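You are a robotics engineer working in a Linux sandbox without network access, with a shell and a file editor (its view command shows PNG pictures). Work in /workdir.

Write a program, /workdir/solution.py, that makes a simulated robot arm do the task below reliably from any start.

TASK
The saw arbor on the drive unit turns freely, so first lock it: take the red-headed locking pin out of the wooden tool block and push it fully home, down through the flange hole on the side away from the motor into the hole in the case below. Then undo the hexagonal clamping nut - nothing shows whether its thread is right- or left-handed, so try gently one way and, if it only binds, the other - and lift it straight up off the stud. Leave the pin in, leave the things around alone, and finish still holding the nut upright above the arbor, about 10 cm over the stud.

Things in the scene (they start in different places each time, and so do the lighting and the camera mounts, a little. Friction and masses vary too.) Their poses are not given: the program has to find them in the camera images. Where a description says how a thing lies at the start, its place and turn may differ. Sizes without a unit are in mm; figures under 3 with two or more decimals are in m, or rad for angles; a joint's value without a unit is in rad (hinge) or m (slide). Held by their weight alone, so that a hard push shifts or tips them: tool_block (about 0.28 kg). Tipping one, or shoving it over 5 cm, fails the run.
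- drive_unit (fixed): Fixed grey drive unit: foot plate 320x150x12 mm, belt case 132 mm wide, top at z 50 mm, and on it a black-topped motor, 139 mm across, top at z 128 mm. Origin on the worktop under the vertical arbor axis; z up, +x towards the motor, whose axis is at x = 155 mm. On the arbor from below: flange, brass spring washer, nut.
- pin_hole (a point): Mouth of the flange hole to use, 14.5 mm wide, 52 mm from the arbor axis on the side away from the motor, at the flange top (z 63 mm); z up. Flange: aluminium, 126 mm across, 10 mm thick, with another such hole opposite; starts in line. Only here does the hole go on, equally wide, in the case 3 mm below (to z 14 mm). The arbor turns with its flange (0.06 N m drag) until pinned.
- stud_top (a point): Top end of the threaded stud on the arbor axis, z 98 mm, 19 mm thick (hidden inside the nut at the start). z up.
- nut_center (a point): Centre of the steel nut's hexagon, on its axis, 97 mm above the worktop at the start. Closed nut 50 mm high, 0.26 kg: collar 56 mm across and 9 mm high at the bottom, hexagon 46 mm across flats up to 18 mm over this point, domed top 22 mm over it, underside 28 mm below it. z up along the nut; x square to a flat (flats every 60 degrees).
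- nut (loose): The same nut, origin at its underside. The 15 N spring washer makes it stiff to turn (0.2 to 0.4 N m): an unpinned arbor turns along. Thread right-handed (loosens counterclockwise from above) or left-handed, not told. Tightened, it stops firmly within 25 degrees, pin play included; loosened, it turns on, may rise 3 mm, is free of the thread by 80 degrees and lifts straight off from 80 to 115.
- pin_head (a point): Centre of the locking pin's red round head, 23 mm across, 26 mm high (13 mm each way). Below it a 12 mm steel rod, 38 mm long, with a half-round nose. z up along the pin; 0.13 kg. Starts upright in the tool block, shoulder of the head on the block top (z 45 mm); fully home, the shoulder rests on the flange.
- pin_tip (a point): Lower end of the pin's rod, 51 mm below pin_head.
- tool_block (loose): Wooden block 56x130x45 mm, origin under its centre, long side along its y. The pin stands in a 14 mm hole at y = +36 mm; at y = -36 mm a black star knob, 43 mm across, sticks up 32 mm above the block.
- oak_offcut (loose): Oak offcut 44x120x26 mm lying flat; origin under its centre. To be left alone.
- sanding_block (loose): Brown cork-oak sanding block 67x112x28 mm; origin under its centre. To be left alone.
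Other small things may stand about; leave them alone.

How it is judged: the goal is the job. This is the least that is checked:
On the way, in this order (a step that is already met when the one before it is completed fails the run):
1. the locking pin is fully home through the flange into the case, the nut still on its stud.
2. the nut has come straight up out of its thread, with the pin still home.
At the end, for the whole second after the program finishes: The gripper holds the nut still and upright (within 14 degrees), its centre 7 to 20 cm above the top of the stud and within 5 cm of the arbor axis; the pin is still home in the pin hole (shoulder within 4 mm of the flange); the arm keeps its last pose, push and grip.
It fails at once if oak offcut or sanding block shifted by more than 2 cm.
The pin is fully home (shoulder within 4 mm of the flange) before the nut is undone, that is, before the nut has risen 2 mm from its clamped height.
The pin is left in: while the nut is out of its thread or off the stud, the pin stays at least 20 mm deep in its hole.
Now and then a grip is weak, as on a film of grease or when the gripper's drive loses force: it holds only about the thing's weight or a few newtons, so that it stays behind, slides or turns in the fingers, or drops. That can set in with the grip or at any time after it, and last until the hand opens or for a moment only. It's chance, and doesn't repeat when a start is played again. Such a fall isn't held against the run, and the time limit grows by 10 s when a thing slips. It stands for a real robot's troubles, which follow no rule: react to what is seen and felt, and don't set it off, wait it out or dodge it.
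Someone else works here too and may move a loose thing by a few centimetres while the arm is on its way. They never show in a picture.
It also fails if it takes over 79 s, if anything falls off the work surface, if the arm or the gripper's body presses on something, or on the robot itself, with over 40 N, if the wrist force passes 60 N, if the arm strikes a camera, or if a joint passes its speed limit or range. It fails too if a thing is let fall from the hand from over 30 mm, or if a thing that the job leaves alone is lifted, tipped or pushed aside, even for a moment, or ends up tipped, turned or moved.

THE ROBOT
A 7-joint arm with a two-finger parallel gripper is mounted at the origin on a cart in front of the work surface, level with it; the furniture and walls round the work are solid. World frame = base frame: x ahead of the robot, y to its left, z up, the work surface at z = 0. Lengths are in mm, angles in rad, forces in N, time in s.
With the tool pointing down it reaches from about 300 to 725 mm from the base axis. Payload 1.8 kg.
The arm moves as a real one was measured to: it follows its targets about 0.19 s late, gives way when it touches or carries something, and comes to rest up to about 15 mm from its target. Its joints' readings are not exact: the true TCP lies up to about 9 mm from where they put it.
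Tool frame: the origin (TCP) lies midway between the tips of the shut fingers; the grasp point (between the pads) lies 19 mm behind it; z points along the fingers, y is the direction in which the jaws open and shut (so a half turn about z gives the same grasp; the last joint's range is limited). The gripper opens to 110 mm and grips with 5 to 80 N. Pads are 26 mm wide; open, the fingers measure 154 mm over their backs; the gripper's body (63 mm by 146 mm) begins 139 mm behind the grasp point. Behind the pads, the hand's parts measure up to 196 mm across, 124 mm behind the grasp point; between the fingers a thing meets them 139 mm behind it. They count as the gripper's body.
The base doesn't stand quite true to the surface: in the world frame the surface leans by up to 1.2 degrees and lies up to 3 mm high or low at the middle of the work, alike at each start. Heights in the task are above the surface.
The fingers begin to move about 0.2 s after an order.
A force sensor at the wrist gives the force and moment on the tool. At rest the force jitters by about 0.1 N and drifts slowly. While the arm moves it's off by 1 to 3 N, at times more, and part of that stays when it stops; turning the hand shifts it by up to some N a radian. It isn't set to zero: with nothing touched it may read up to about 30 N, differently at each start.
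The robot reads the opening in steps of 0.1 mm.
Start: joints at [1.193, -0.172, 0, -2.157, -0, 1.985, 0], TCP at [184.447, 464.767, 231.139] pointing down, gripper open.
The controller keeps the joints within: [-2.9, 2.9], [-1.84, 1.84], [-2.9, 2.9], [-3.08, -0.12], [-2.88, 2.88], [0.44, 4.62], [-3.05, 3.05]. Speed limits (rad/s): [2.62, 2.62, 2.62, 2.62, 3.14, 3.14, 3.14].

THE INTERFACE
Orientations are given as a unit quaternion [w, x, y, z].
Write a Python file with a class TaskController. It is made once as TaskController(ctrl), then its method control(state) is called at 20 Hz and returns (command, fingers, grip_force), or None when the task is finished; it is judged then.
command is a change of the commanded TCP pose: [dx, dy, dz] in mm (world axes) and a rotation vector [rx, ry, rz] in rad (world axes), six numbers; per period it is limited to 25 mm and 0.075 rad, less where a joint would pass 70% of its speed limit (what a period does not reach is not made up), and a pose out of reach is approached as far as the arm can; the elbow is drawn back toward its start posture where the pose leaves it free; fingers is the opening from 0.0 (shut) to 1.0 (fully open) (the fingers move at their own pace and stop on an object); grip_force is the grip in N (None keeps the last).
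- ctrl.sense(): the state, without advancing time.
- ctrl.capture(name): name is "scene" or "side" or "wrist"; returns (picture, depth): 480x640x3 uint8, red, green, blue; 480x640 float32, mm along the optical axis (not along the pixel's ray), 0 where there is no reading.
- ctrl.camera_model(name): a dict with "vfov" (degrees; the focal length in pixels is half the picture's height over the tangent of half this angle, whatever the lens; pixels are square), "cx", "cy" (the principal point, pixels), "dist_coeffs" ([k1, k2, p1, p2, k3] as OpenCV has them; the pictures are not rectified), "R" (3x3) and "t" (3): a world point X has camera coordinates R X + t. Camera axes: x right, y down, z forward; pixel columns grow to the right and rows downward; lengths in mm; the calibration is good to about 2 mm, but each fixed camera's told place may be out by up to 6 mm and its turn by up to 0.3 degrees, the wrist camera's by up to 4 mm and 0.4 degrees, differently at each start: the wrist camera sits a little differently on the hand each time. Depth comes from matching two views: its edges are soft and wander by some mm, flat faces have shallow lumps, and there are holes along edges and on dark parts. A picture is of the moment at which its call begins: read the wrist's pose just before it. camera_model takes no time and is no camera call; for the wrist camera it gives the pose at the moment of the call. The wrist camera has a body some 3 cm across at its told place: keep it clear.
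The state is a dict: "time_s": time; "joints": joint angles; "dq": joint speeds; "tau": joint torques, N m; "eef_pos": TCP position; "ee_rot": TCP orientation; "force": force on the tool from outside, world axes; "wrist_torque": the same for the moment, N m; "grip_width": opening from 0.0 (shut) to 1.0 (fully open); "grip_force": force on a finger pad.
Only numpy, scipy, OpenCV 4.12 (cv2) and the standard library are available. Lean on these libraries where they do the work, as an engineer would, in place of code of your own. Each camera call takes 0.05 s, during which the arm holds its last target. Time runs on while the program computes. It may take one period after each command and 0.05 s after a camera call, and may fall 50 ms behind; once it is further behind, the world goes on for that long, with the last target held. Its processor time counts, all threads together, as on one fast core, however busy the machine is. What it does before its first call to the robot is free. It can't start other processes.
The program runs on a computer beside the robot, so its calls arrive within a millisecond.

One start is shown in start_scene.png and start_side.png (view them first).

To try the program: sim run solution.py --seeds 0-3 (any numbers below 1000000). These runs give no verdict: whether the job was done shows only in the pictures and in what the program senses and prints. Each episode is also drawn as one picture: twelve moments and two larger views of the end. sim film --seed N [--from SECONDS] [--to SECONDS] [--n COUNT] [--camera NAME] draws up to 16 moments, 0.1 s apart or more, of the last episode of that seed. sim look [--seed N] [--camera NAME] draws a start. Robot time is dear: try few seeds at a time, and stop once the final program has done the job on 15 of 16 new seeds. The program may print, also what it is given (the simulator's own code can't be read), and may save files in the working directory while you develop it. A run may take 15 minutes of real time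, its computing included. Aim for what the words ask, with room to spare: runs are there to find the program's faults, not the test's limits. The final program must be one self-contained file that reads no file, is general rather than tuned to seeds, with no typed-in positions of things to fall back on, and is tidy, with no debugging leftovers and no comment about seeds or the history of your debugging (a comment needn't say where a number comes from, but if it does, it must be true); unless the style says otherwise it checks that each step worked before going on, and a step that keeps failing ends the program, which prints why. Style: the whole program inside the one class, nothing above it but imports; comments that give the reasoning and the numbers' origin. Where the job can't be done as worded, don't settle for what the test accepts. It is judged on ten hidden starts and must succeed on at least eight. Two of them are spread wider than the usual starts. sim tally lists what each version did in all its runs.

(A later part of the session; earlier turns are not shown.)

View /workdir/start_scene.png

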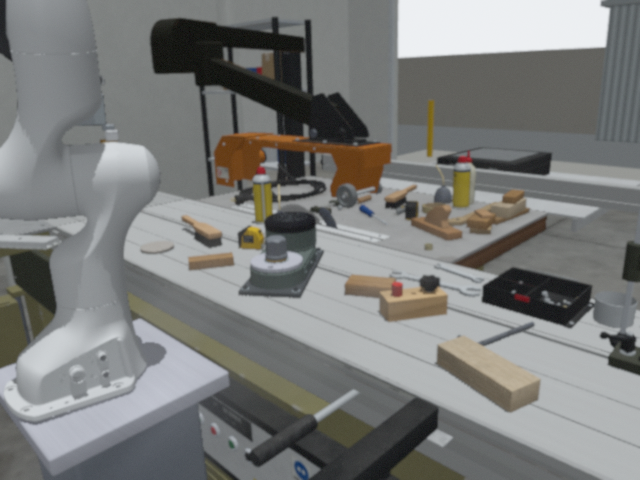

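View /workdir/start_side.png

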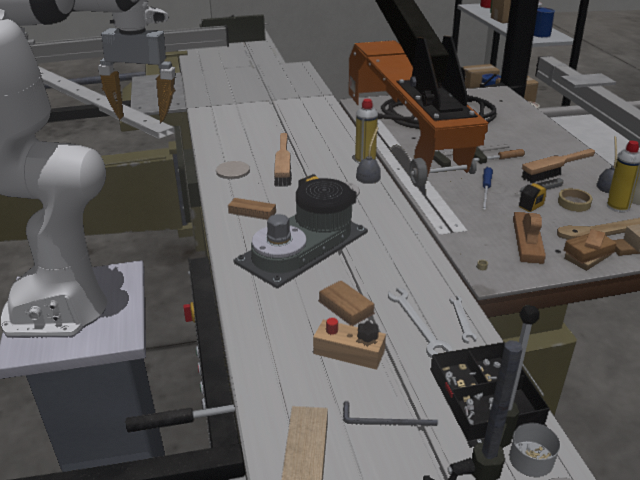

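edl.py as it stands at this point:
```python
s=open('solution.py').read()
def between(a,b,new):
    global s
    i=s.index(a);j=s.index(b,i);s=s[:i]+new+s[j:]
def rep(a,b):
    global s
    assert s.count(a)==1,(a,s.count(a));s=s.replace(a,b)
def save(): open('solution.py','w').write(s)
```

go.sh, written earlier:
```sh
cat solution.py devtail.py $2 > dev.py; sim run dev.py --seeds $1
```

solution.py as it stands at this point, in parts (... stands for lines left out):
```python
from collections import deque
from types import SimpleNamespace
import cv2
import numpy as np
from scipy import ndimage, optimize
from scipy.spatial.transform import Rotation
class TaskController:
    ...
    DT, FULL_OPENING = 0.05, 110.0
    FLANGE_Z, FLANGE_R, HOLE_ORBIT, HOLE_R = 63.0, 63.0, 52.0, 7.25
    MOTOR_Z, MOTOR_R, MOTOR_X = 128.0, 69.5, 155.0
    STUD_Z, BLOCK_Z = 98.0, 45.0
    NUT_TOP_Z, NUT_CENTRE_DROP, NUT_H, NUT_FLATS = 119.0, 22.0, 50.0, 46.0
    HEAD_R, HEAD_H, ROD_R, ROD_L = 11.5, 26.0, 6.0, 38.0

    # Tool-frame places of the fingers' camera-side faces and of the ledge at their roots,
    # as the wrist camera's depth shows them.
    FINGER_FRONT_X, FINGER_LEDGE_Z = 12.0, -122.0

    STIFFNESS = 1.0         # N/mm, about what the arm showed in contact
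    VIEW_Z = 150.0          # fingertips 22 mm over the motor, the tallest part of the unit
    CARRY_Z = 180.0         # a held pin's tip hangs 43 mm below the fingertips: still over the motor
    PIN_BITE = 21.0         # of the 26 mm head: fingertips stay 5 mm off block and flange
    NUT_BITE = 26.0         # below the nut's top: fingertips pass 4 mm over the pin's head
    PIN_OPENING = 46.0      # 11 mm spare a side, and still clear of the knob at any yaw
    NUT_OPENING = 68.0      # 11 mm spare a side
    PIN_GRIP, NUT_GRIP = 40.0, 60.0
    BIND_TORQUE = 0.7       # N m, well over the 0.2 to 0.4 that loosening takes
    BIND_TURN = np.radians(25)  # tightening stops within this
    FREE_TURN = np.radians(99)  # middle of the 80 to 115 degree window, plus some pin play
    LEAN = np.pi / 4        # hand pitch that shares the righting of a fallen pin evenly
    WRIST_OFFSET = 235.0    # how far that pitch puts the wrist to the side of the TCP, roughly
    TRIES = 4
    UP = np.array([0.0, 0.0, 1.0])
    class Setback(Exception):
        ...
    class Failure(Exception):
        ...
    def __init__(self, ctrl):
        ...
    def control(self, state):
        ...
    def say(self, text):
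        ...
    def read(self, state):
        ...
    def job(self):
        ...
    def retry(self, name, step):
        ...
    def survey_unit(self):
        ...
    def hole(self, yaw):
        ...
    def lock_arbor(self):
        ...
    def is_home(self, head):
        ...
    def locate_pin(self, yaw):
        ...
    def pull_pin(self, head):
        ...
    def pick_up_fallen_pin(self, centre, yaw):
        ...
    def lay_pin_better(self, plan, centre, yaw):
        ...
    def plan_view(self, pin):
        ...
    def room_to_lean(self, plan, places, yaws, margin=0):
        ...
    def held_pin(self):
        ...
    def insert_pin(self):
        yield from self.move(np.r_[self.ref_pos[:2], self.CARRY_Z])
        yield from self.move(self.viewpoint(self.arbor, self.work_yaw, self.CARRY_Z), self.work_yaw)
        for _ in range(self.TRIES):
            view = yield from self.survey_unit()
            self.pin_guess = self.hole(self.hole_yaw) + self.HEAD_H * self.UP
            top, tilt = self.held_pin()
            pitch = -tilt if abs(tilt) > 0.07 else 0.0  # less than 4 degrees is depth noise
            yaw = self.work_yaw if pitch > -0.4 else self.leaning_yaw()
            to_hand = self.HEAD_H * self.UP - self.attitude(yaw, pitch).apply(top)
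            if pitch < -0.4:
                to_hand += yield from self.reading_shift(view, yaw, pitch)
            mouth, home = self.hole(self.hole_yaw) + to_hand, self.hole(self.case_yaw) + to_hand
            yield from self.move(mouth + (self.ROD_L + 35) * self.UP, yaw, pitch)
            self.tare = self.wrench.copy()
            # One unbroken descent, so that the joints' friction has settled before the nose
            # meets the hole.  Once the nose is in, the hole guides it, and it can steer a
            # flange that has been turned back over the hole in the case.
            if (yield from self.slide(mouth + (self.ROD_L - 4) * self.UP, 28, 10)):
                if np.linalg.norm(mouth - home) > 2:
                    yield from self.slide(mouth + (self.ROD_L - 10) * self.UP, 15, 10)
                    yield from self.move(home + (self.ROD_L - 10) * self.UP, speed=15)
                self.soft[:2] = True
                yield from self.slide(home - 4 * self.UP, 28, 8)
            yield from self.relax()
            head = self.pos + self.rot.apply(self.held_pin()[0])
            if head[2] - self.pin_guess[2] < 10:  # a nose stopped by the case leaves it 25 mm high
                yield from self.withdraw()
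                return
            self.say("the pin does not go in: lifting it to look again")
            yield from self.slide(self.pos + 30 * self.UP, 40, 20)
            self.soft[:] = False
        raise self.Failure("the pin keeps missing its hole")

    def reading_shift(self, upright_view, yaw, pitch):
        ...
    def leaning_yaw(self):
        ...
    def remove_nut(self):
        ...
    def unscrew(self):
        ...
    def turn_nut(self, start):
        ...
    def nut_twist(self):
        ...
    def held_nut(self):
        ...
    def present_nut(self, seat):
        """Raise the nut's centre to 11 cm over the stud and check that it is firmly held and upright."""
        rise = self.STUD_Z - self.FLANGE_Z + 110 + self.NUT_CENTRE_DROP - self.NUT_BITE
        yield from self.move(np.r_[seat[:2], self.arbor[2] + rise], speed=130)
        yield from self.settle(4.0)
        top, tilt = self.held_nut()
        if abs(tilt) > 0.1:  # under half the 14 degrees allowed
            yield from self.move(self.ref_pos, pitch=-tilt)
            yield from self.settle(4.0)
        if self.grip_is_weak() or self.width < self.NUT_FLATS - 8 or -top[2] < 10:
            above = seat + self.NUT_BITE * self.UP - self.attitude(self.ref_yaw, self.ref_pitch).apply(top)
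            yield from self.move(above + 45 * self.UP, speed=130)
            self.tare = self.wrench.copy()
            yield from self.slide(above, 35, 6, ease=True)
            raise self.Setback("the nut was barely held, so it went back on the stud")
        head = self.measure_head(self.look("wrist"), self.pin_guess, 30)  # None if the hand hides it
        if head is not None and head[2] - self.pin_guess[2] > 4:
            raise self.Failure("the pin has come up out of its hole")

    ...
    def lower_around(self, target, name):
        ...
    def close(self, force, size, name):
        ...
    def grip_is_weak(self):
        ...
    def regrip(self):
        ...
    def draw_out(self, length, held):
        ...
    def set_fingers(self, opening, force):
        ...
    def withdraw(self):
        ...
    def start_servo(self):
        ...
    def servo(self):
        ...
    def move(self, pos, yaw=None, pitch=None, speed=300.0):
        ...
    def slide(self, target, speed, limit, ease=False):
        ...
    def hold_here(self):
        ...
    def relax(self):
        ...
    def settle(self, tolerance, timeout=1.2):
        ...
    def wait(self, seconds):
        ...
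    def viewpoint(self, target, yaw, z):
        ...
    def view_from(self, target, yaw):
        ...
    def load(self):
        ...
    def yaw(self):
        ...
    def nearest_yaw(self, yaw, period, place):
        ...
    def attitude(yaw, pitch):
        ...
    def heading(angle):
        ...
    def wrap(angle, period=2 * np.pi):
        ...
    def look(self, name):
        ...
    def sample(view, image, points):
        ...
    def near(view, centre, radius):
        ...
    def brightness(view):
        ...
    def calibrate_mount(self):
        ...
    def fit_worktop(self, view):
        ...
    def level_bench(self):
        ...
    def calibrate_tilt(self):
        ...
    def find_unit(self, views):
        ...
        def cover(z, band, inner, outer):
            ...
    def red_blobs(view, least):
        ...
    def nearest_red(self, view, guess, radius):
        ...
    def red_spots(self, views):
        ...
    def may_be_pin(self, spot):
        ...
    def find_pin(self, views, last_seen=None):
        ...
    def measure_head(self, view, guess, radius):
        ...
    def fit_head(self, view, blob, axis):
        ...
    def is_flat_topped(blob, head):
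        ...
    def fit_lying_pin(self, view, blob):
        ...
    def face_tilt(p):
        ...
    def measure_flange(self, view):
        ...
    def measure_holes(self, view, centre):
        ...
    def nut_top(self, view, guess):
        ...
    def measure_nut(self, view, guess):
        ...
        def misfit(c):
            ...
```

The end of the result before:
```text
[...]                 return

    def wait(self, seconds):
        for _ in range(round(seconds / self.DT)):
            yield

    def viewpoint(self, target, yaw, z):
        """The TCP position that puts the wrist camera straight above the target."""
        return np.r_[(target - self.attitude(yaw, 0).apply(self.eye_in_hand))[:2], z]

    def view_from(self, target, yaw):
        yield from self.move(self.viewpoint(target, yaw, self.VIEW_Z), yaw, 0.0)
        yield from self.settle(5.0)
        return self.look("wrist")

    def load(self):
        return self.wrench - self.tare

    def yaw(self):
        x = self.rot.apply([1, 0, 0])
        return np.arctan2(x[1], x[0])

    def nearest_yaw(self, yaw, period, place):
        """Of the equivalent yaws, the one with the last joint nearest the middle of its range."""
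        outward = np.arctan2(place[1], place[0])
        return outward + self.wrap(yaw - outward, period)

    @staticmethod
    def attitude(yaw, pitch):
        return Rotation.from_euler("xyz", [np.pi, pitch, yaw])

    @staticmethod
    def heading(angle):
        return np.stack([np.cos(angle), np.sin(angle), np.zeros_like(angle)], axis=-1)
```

```bash
cd /workdir; python3 - <<'E'
from edl import *
rep("CARRY_Z = 180.0 ","CARRY_Z = 190.0 ")
rep('''            yield from self.settle(4.0)
        if self.grip_is_weak() or''','''            yield from self.settle(4.0)
        self.hold_here()  # ends the trimming, so that the nut comes to rest
        yield from self.wait(0.3)
        if self.grip_is_weak() or''')
rep('''            if pitch < -0.4:
''','''            if pitch < -0.4:  # picked up lying
''')
save()
E
sim run solution.py --seeds 100-107
```

```text
seed 100: ran (35.15 s)
  peaks (forces smoothed over 0.04 s; joint_speed as a share of its limit): {'wrist_N': 5.86, 'joint_speed': 0.27}
  printed:
    [ 21.7 s] the pin is home
    [ 30.4 s] the nut is undone: its thread is right-handed
    [ 33.8 s] done: the pin is home and the nut is held above the arbor
seed 101: ran (38.1 s, 0.05 s of it while the program computed)
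  peaks (forces smoothed over 0.04 s; joint_speed as a share of its limit): {'wrist_N': 5.72, 'joint_speed': 0.34}
  printed:
    [ 21.5 s] the pin is home
    [ 28.5 s] the nut binds at 15 degrees
    [ 33.3 s] the nut is undone: its thread is left-handed
    [ 36.8 s] done: the pin is home and the nut is held above the arbor
seed 102: ran (37.47 s, 0.07 s of it while the program computed)
  peaks (forces smoothed over 0.04 s; joint_speed as a share of its limit): {'wrist_N': 7.41, 'joint_speed': 0.34}
  printed:
    [ 20.4 s] the pin is home
    [ 27.7 s] the nut binds at 18 degrees
    [ 32.6 s] the nut is undone: its thread is left-handed
    [ 36.1 s] done: the pin is home and the nut is held above the arbor
seed 103: ran (36.25 s)
  peaks (forces smoothed over 0.04 s; joint_speed as a share of its limit): {'wrist_N': 5.82, 'joint_speed': 0.35}
  printed:
    [ 21.8 s] the pin is home
    [ 31.4 s] the nut is undone: its thread is right-handed
    [ 34.9 s] done: the pin is home and the nut is held above the arbor
seed 104: ran (36.9 s)
  peaks (forces smoothed over 0.04 s; joint_speed as a share of its limit): {'wrist_N': 6.97, 'joint_speed': 0.32}
  printed:
    [ 22.2 s] the pin is home
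    [ 32.1 s] the nut is undone: its thread is right-handed
    [ 35.5 s] done: the pin is home and the nut is held above the arbor
seed 105: ran (38.1 s)
  peaks (forces smoothed over 0.04 s; joint_speed as a share of its limit): {'wrist_N': 7.25, 'joint_speed': 0.35}
  printed:
    [ 21.3 s] the pin is home
    [ 28.4 s] the nut binds at 17 degrees
    [ 33.2 s] the nut is undone: its thread is left-handed
    [ 36.8 s] done: the pin is home and the nut is held above the arbor
seed 106: ran (34.6 s)
  peaks (forces smoothed over 0.04 s; joint_speed as a share of its limit): {'wrist_N': 7.22, 'joint_speed': 0.35}
  printed:
    [ 19.9 s] the pin is home
    [ 29.8 s] the nut is undone: its thread is right-handed
    [ 33.2 s] done: the pin is home and the nut is held above the arbor
seed 107: ran (38.65 s, 0.05 s of it while the program computed)
  peaks (forces smoothed over 0.04 s; joint_speed as a share of its limit): {'wrist_N': 7.41, 'joint_speed': 0.38}
  printed:
    [ 21.6 s] the pin is home
    [ 28.9 s] the nut binds at 18 degrees
    [ 33.8 s] the nut is undone: its thread is left-handed
    [ 37.3 s] done: the pin is home and the nut is held above the arbor
seed 100 drawn, picture: /workdir/pics/film_41_100.png
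seed 101 drawn, picture: /workdir/pics/film_41_101.png
seed 102 drawn, picture: /workdir/pics/film_41_102.png
seed 103 drawn, picture: /workdir/pics/film_41_103.png
seed 104 drawn, picture: /workdir/pics/film_41_104.png
seed 105 drawn, picture: /workdir/pics/film_41_105.png
seed 106 drawn, picture: /workdir/pics/film_41_106.png
seed 107 drawn, picture: /workdir/pics/film_41_107.png
8 run
```

```bash
cd /workdir; sim run solution.py --seeds 108-115; python3 - <<'E'
import cv2,glob,numpy as np
for n,rg in enumerate((range(100,108),range(108,116))):
    ims=[]
    for s in rg:
        im=cv2.imread(glob.glob('pics/film_*_%d.png'%s)[0]);c=im[675:].copy();cv2.putText(c,str(s),(620,60),0,1.2,(0,255,0),3);ims.append(cv2.resize(c,None,fx=.8,fy=.8,interpolation=cv2.INTER_AREA))
    cv2.imwrite('end%d.png'%n,np.vstack([np.hstack(ims[i:i+2]) for i in range(0,8,2)]))
E
```

View /workdir/end0.png

View /workdir/end1.png

```text
seed 108: ran (38.6 s)
  peaks (forces smoothed over 0.04 s; joint_speed as a share of its limit): {'wrist_N': 5.85, 'joint_speed': 0.31}
  printed:
    [ 21.3 s] the pin is home
    [ 28.8 s] the nut binds at 18 degrees
    [ 33.8 s] the nut is undone: its thread is left-handed
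    [ 37.2 s] done: the pin is home and the nut is held above the arbor
seed 109: ran (36.75 s)
  peaks (forces smoothed over 0.04 s; joint_speed as a share of its limit): {'wrist_N': 5.96, 'joint_speed': 0.34}
  printed:
    [ 22.2 s] the pin is home
    [ 32.0 s] the nut is undone: its thread is right-handed
    [ 35.4 s] done: the pin is home and the nut is held above the arbor
seed 110: ran (34.75 s)
  peaks (forces smoothed over 0.04 s; joint_speed as a share of its limit): {'wrist_N': 6.31, 'joint_speed': 0.32}
  printed:
    [ 20.2 s] the pin is home
    [ 29.9 s] the nut is undone: its thread is right-handed
    [ 33.4 s] done: the pin is home and the nut is held above the arbor
seed 111: ran (37.0 s)
  peaks (forces smoothed over 0.04 s; joint_speed as a share of its limit): {'wrist_N': 7.36, 'joint_speed': 0.33}
  printed:
    [ 22.3 s] the pin is home
    [ 32.1 s] the nut is undone: its thread is right-handed
    [ 35.6 s] done: the pin is home and the nut is held above the arbor
seed 112: ran (37.7 s)
  peaks (forces smoothed over 0.04 s; joint_speed as a share of its limit): {'wrist_N': 6.56, 'joint_speed': 0.32}
  printed:
    [ 23.0 s] the pin is home
    [ 32.9 s] the nut is undone: its thread is right-handed
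    [ 36.4 s] done: the pin is home and the nut is held above the arbor
seed 113: ran (38.9 s, 0.05 s of it while the program computed)
  peaks (forces smoothed over 0.04 s; joint_speed as a share of its limit): {'wrist_N': 6.99, 'joint_speed': 0.38}
  printed:
    [ 21.9 s] the pin is home
    [ 29.1 s] the nut binds at 17 degrees
    [ 34.0 s] the nut is undone: its thread is left-handed
    [ 37.5 s] done: the pin is home and the nut is held above the arbor
seed 114: ran (36.75 s)
  peaks (forces smoothed over 0.04 s; joint_speed as a share of its limit): {'wrist_N': 6.85, 'joint_speed': 0.34}
  printed:
    [ 22.0 s] the pin is home
    [ 31.9 s] the nut is undone: its thread is right-handed
    [ 35.4 s] done: the pin is home and the nut is held above the arbor
seed 115: ran (36.8 s)
  peaks (forces smoothed over 0.04 s; joint_speed as a share of its limit): {'wrist_N': 6.61, 'joint_speed': 0.36}
  printed:
    [ 20.3 s] the pin is home
    [ 27.1 s] the nut binds at 17 degrees
    [ 32.0 s] the nut is undone: its thread is left-handed
    [ 35.5 s] done: the pin is home and the nut is held above the arbor
seed 108 drawn, picture: /workdir/pics/film_49_108.png
seed 109 drawn, picture: /workdir/pics/film_49_109.png
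seed 110 drawn, picture: /workdir/pics/film_49_110.png
seed 111 drawn, picture: /workdir/pics/film_49_111.png
seed 112 drawn, picture: /workdir/pics/film_49_112.png
seed 113 drawn, picture: /workdir/pics/film_49_113.png
seed 114 drawn, picture: /workdir/pics/film_49_114.png
seed 115 drawn, picture: /workdir/pics/film_49_115.png
8 run
```

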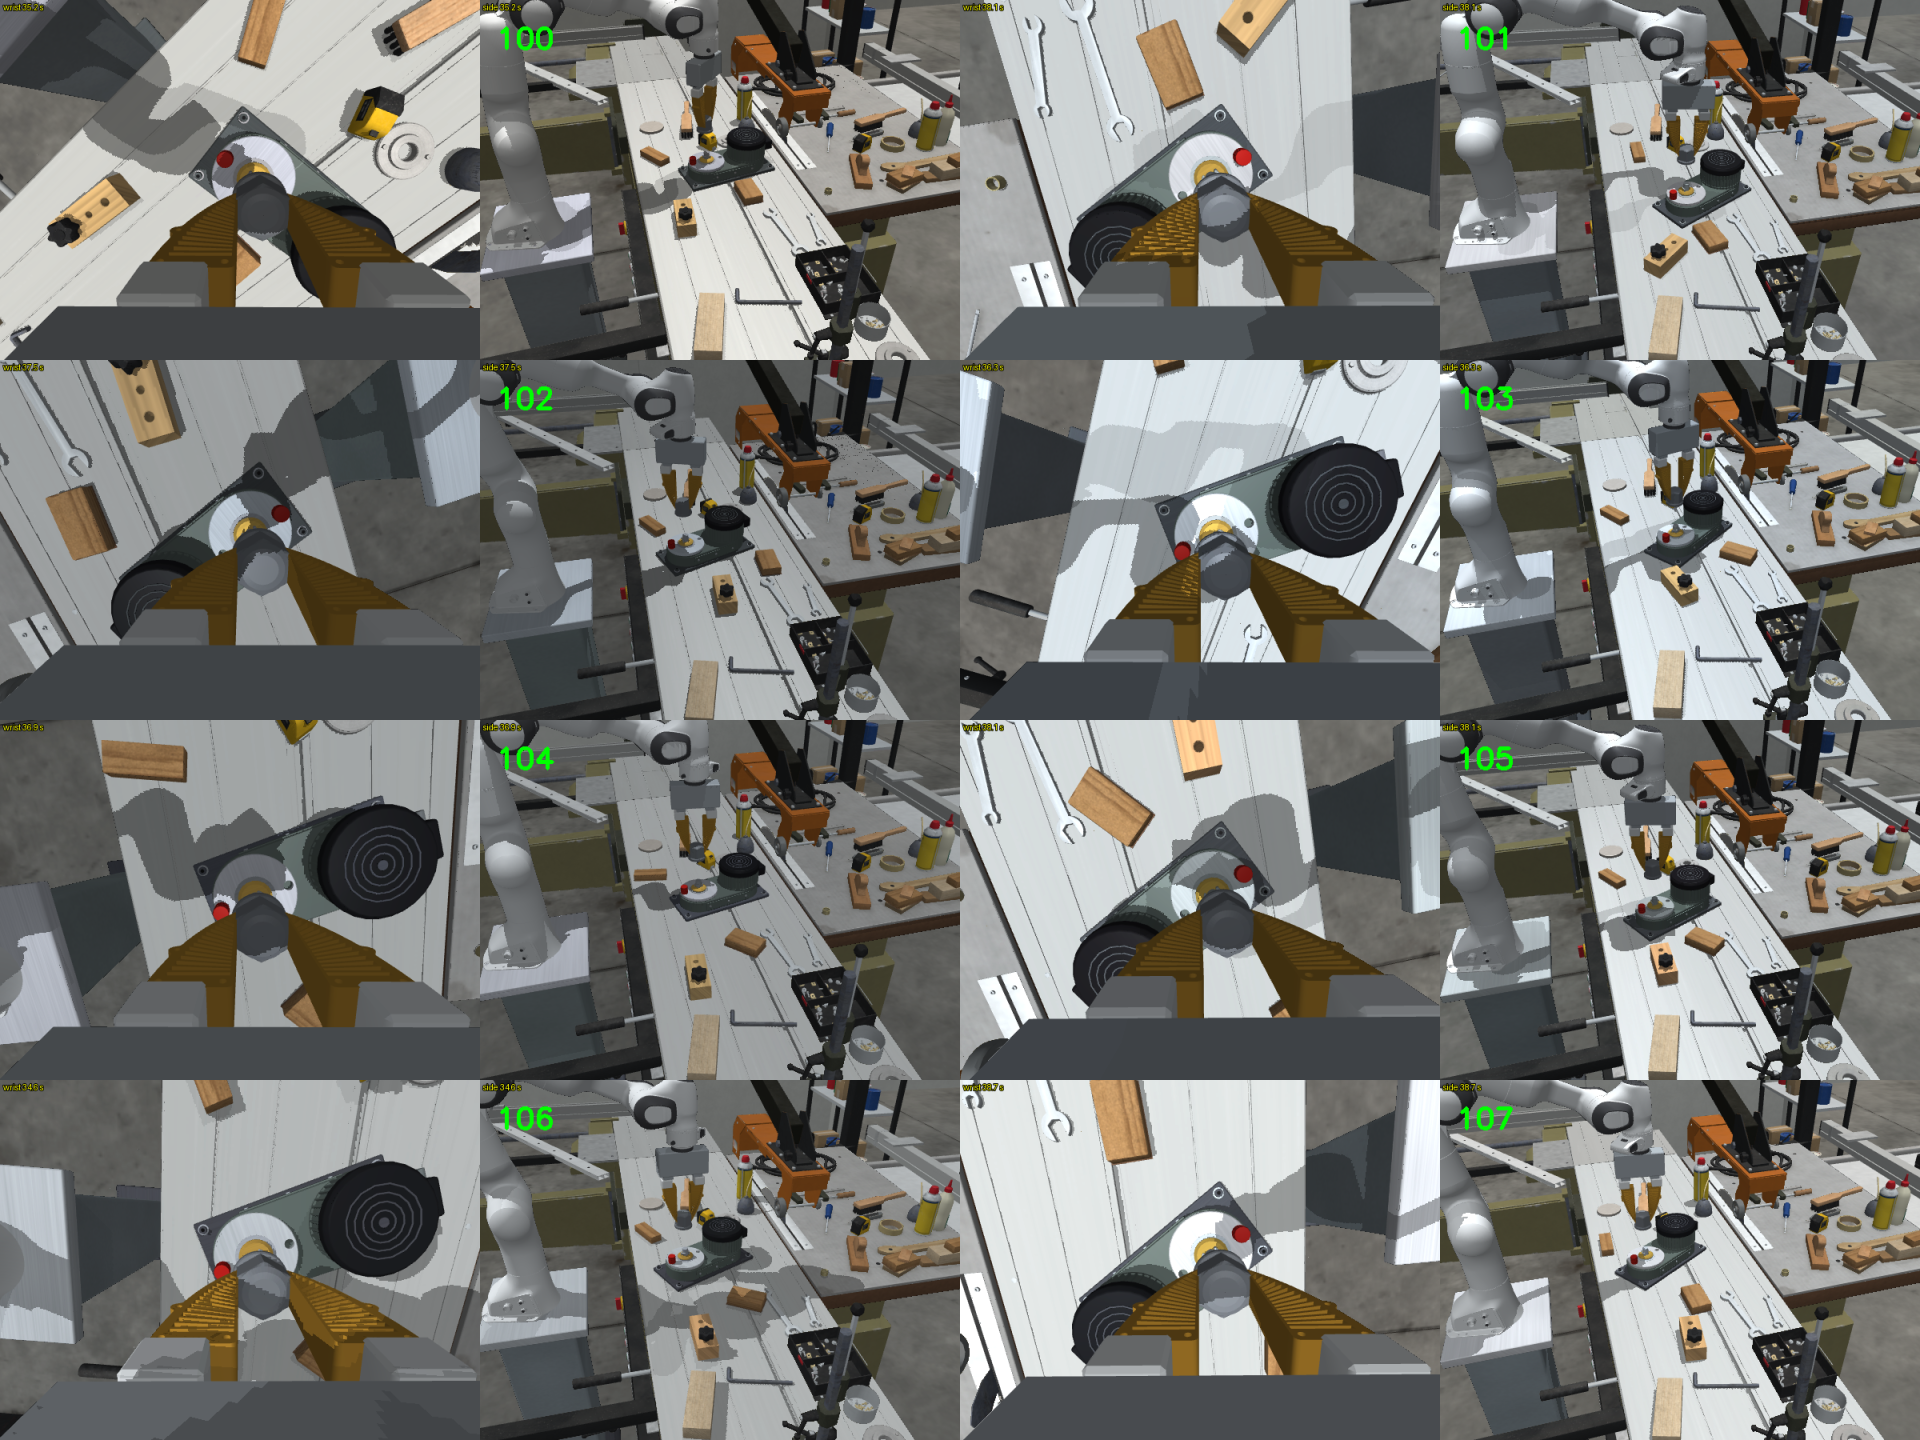

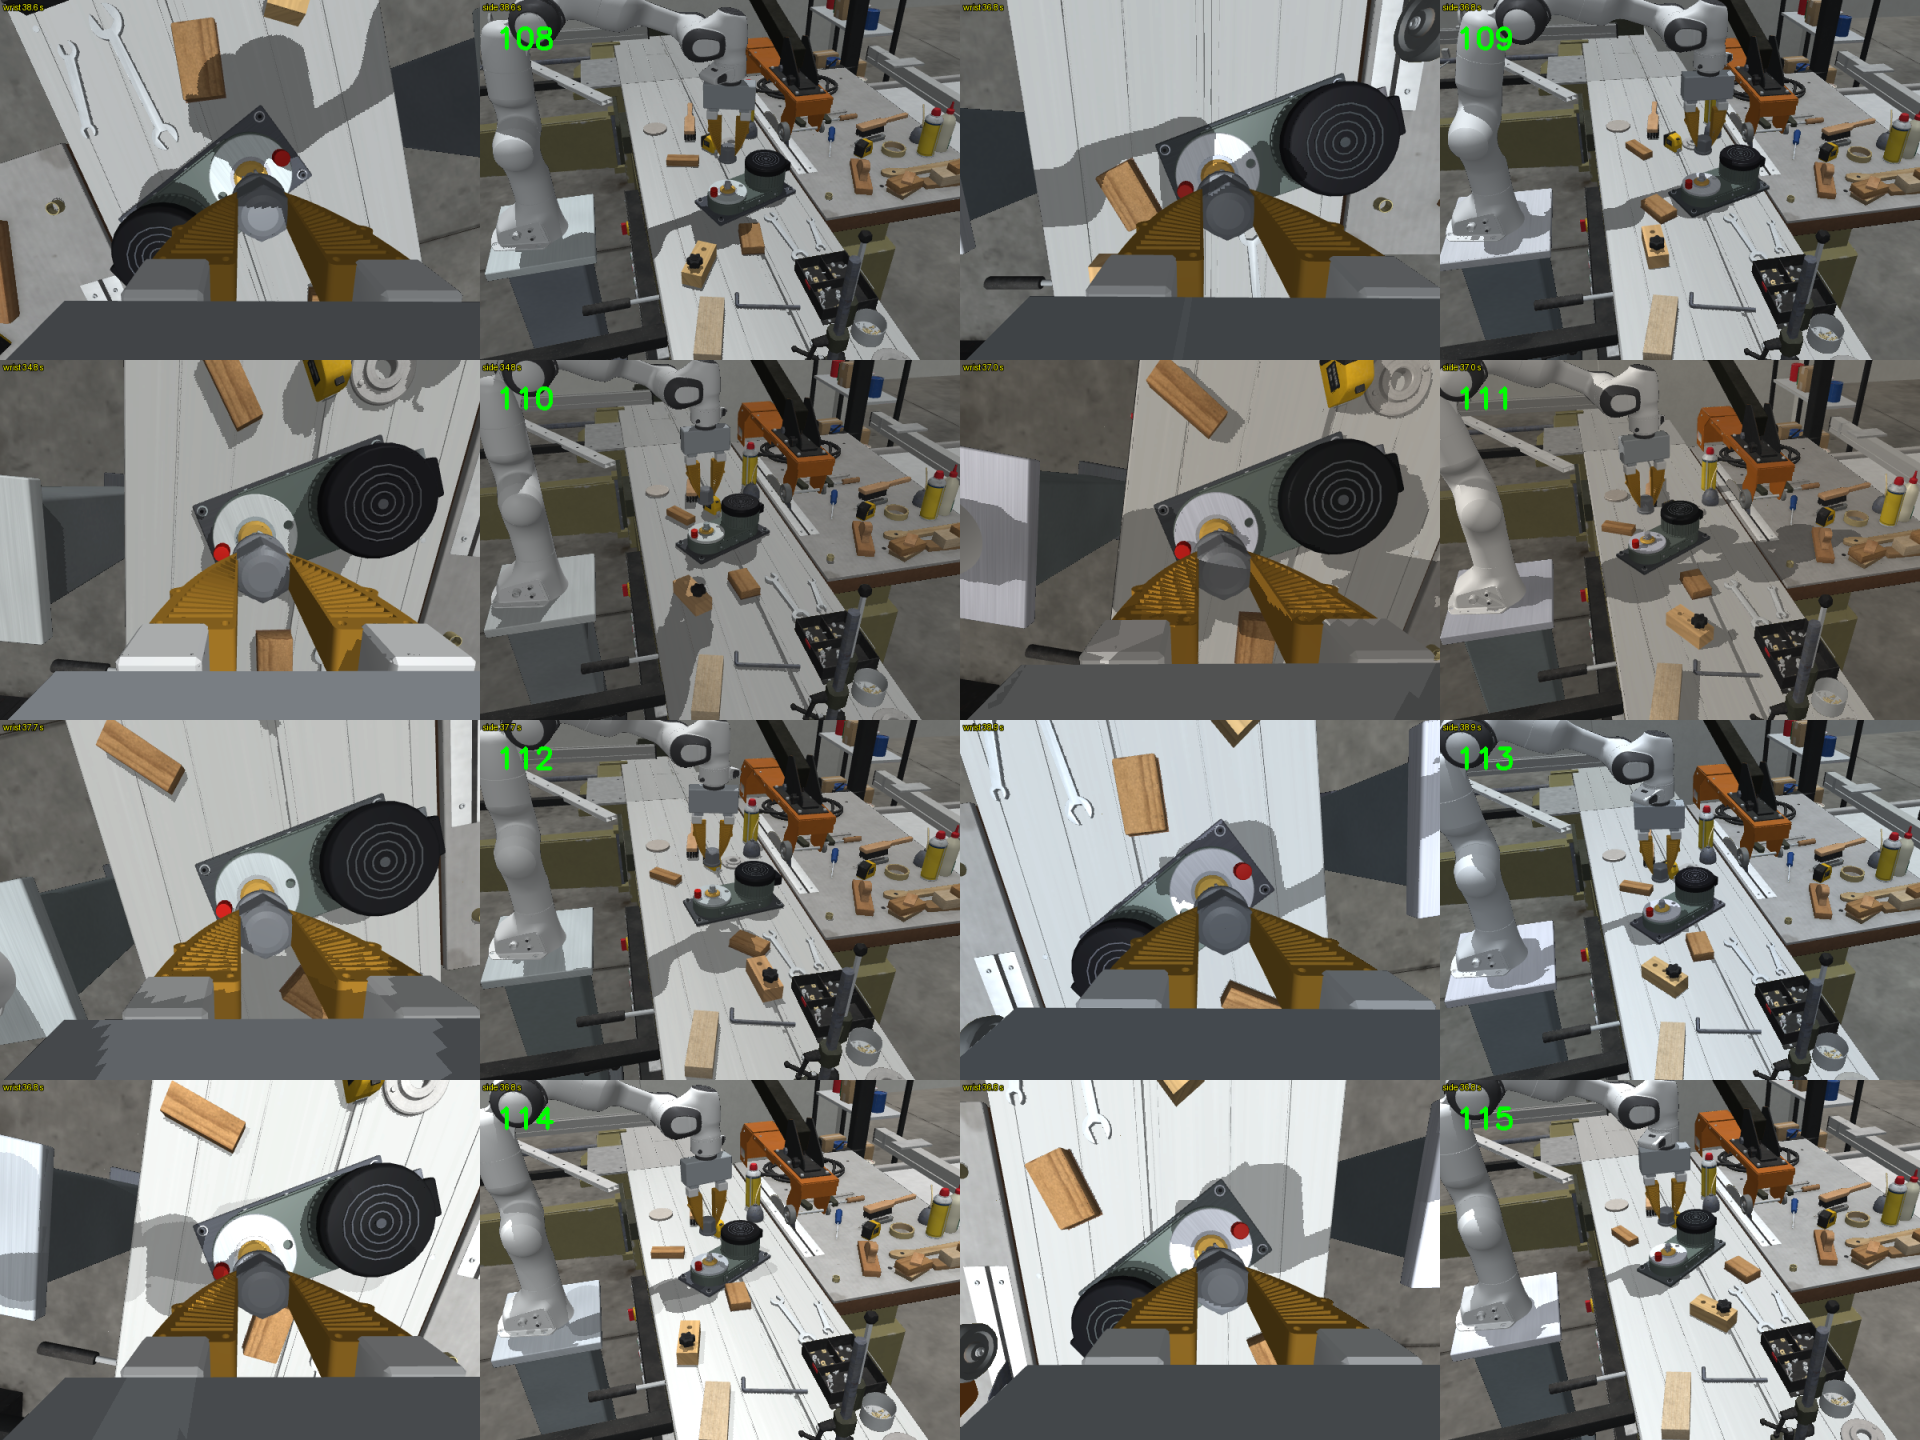

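```bash
cd /workdir; cat > /tmp/toy.py <<'E'
import sys; sys.path.insert(0,'/workdir')
import numpy as np, solution
from scipy.spatial.transform import Rotation as R
def run(hand,drift,weak_at,twist=0):
    c=solution.TaskController(None); w=dict(y=0.,cmd=0.,t=0.,weak=False,used=False,width=43.5)
    def st():
        tq=drift*np.degrees(w['y'])+hand*0.13*max(0,-hand*np.degrees(w['y'])-12)
        return dict(time_s=w['t'],eef_pos=np.array([500,0,95.]),ee_rot=c.attitude(w['y'],0).as_quat(scalar_first=True),force=np.zeros(3),wrist_torque=np.array([0,0,tq]),grip_width=w['width']/110,grip_force=27 if w['weak'] else 60)
    c.ctrl=type('C',(),{'sense':staticmethod(st)}); c.start_servo(); c.turned,c.loosening,c.grip,c.opening,c.holding=0.,1,60,0.,'nut'
    c.nut_twist=lambda:twist; c.script=c.unscrew()
    while (o:=c.control(st())) is not None:
        w['cmd']+=o[0][5]; w['y']+=(w['cmd']-w['y'])*.22; w['t']+=.05; w['width']=max(43.5,o[1]*110)
        if w['t']>weak_at and not w['used']: w['weak']=w['used']=True
        if o[1]>0: w['weak']=False
    print('  -> hand',hand,'drift',drift,'end yaw %.0f'%np.degrees(w['y']))
run(-1,-.012,99);run(1,-.012,99);run(-1,0,1.0);run(1,.012,2.5);run(-1,0,99,-.3)
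E
python3 /tmp/toy.py; sim tally solution.py | tail; grep -ciE "dbg|seed|open\(" solution.py; rm -rf data dev*.py ed*.py a[0-9]*.py inj_*.py p[01].py solution_dbg.py u.py off.py tr.py sh.py go.sh o.txt t.png t2.png end?.png __pycache__; ls
```

```text
[  1.2 s] the nut binds at 17 degrees
[  5.9 s] the nut is undone: its thread is left-handed
  -> hand -1 drift -0.012 end yaw -100
[  3.8 s] the nut is undone: its thread is right-handed
  -> hand 1 drift -0.012 end yaw 99
[  1.0 s] the grip on the nut feels weak: gripping again
[  2.2 s] the nut binds at 18 degrees
[  7.0 s] the nut is undone: its thread is left-handed
  -> hand -1 drift 0 end yaw -100
[  2.5 s] the grip on the nut feels weak: gripping again
[  4.7 s] the nut is undone: its thread is right-handed
  -> hand 1 drift 0.012 end yaw 99
[  1.2 s] the nut binds at 18 degrees
[  6.0 s] the nut has turned -17 degrees in the fingers: making up for it
[  6.7 s] the nut is undone: its thread is left-handed
  -> hand -1 drift 0 end yaw -83
version 1, p0.py: 4 runs, on seeds 0-3; peak wrist force 0 N, highest fall 0 mm, largest shift of a thing to be left alone 0 mm
version 2, p1.py: 1 runs, on seeds 0; peak wrist force 1 N, highest fall 0 mm, largest shift of a thing to be left alone 0 mm
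version 3, dev.py: 2 runs, on seeds 0-1; peak wrist force 8 N, highest fall 0 mm, largest shift of a thing to be left alone 1 mm
version 4, dev.py: 12 runs, on seeds 2-13; peak wrist force 7 N, highest fall 0 mm, largest shift of a thing to be left alone 7 mm
version 5, dev.py: 3 runs, on seeds 20-22; peak wrist force 10 N, highest fall 592 mm, largest shift of a thing to be left alone 15 mm
version 6, dev.py: 2 runs, on seeds 20-21; peak wrist force 9 N, highest fall 93 mm, largest shift of a thing to be left alone 4 mm
version 7, dev.py: 4 runs, on seeds 23-26; peak wrist force 6 N, highest fall 80 mm, largest shift of a thing to be left alone 4 mm
version 8, dev.py: 1 runs, on seeds 27; peak wrist force 10 N, highest fall 0 mm, largest shift of a thing to be left alone 5 mm
version 9, dev.py: 4 runs, on seeds 28-31; peak wrist force 8 N, highest fall 96 mm, largest shift of a thing to be left alone 4 mm
version 10, solution.py as it stands: 16 runs, on seeds 100-115; peak wrist force 7 N, highest fall 0 mm, largest shift of a thing to be left alone 5 mm
0
pics
solution.py
start_scene.png
start_side.png
```

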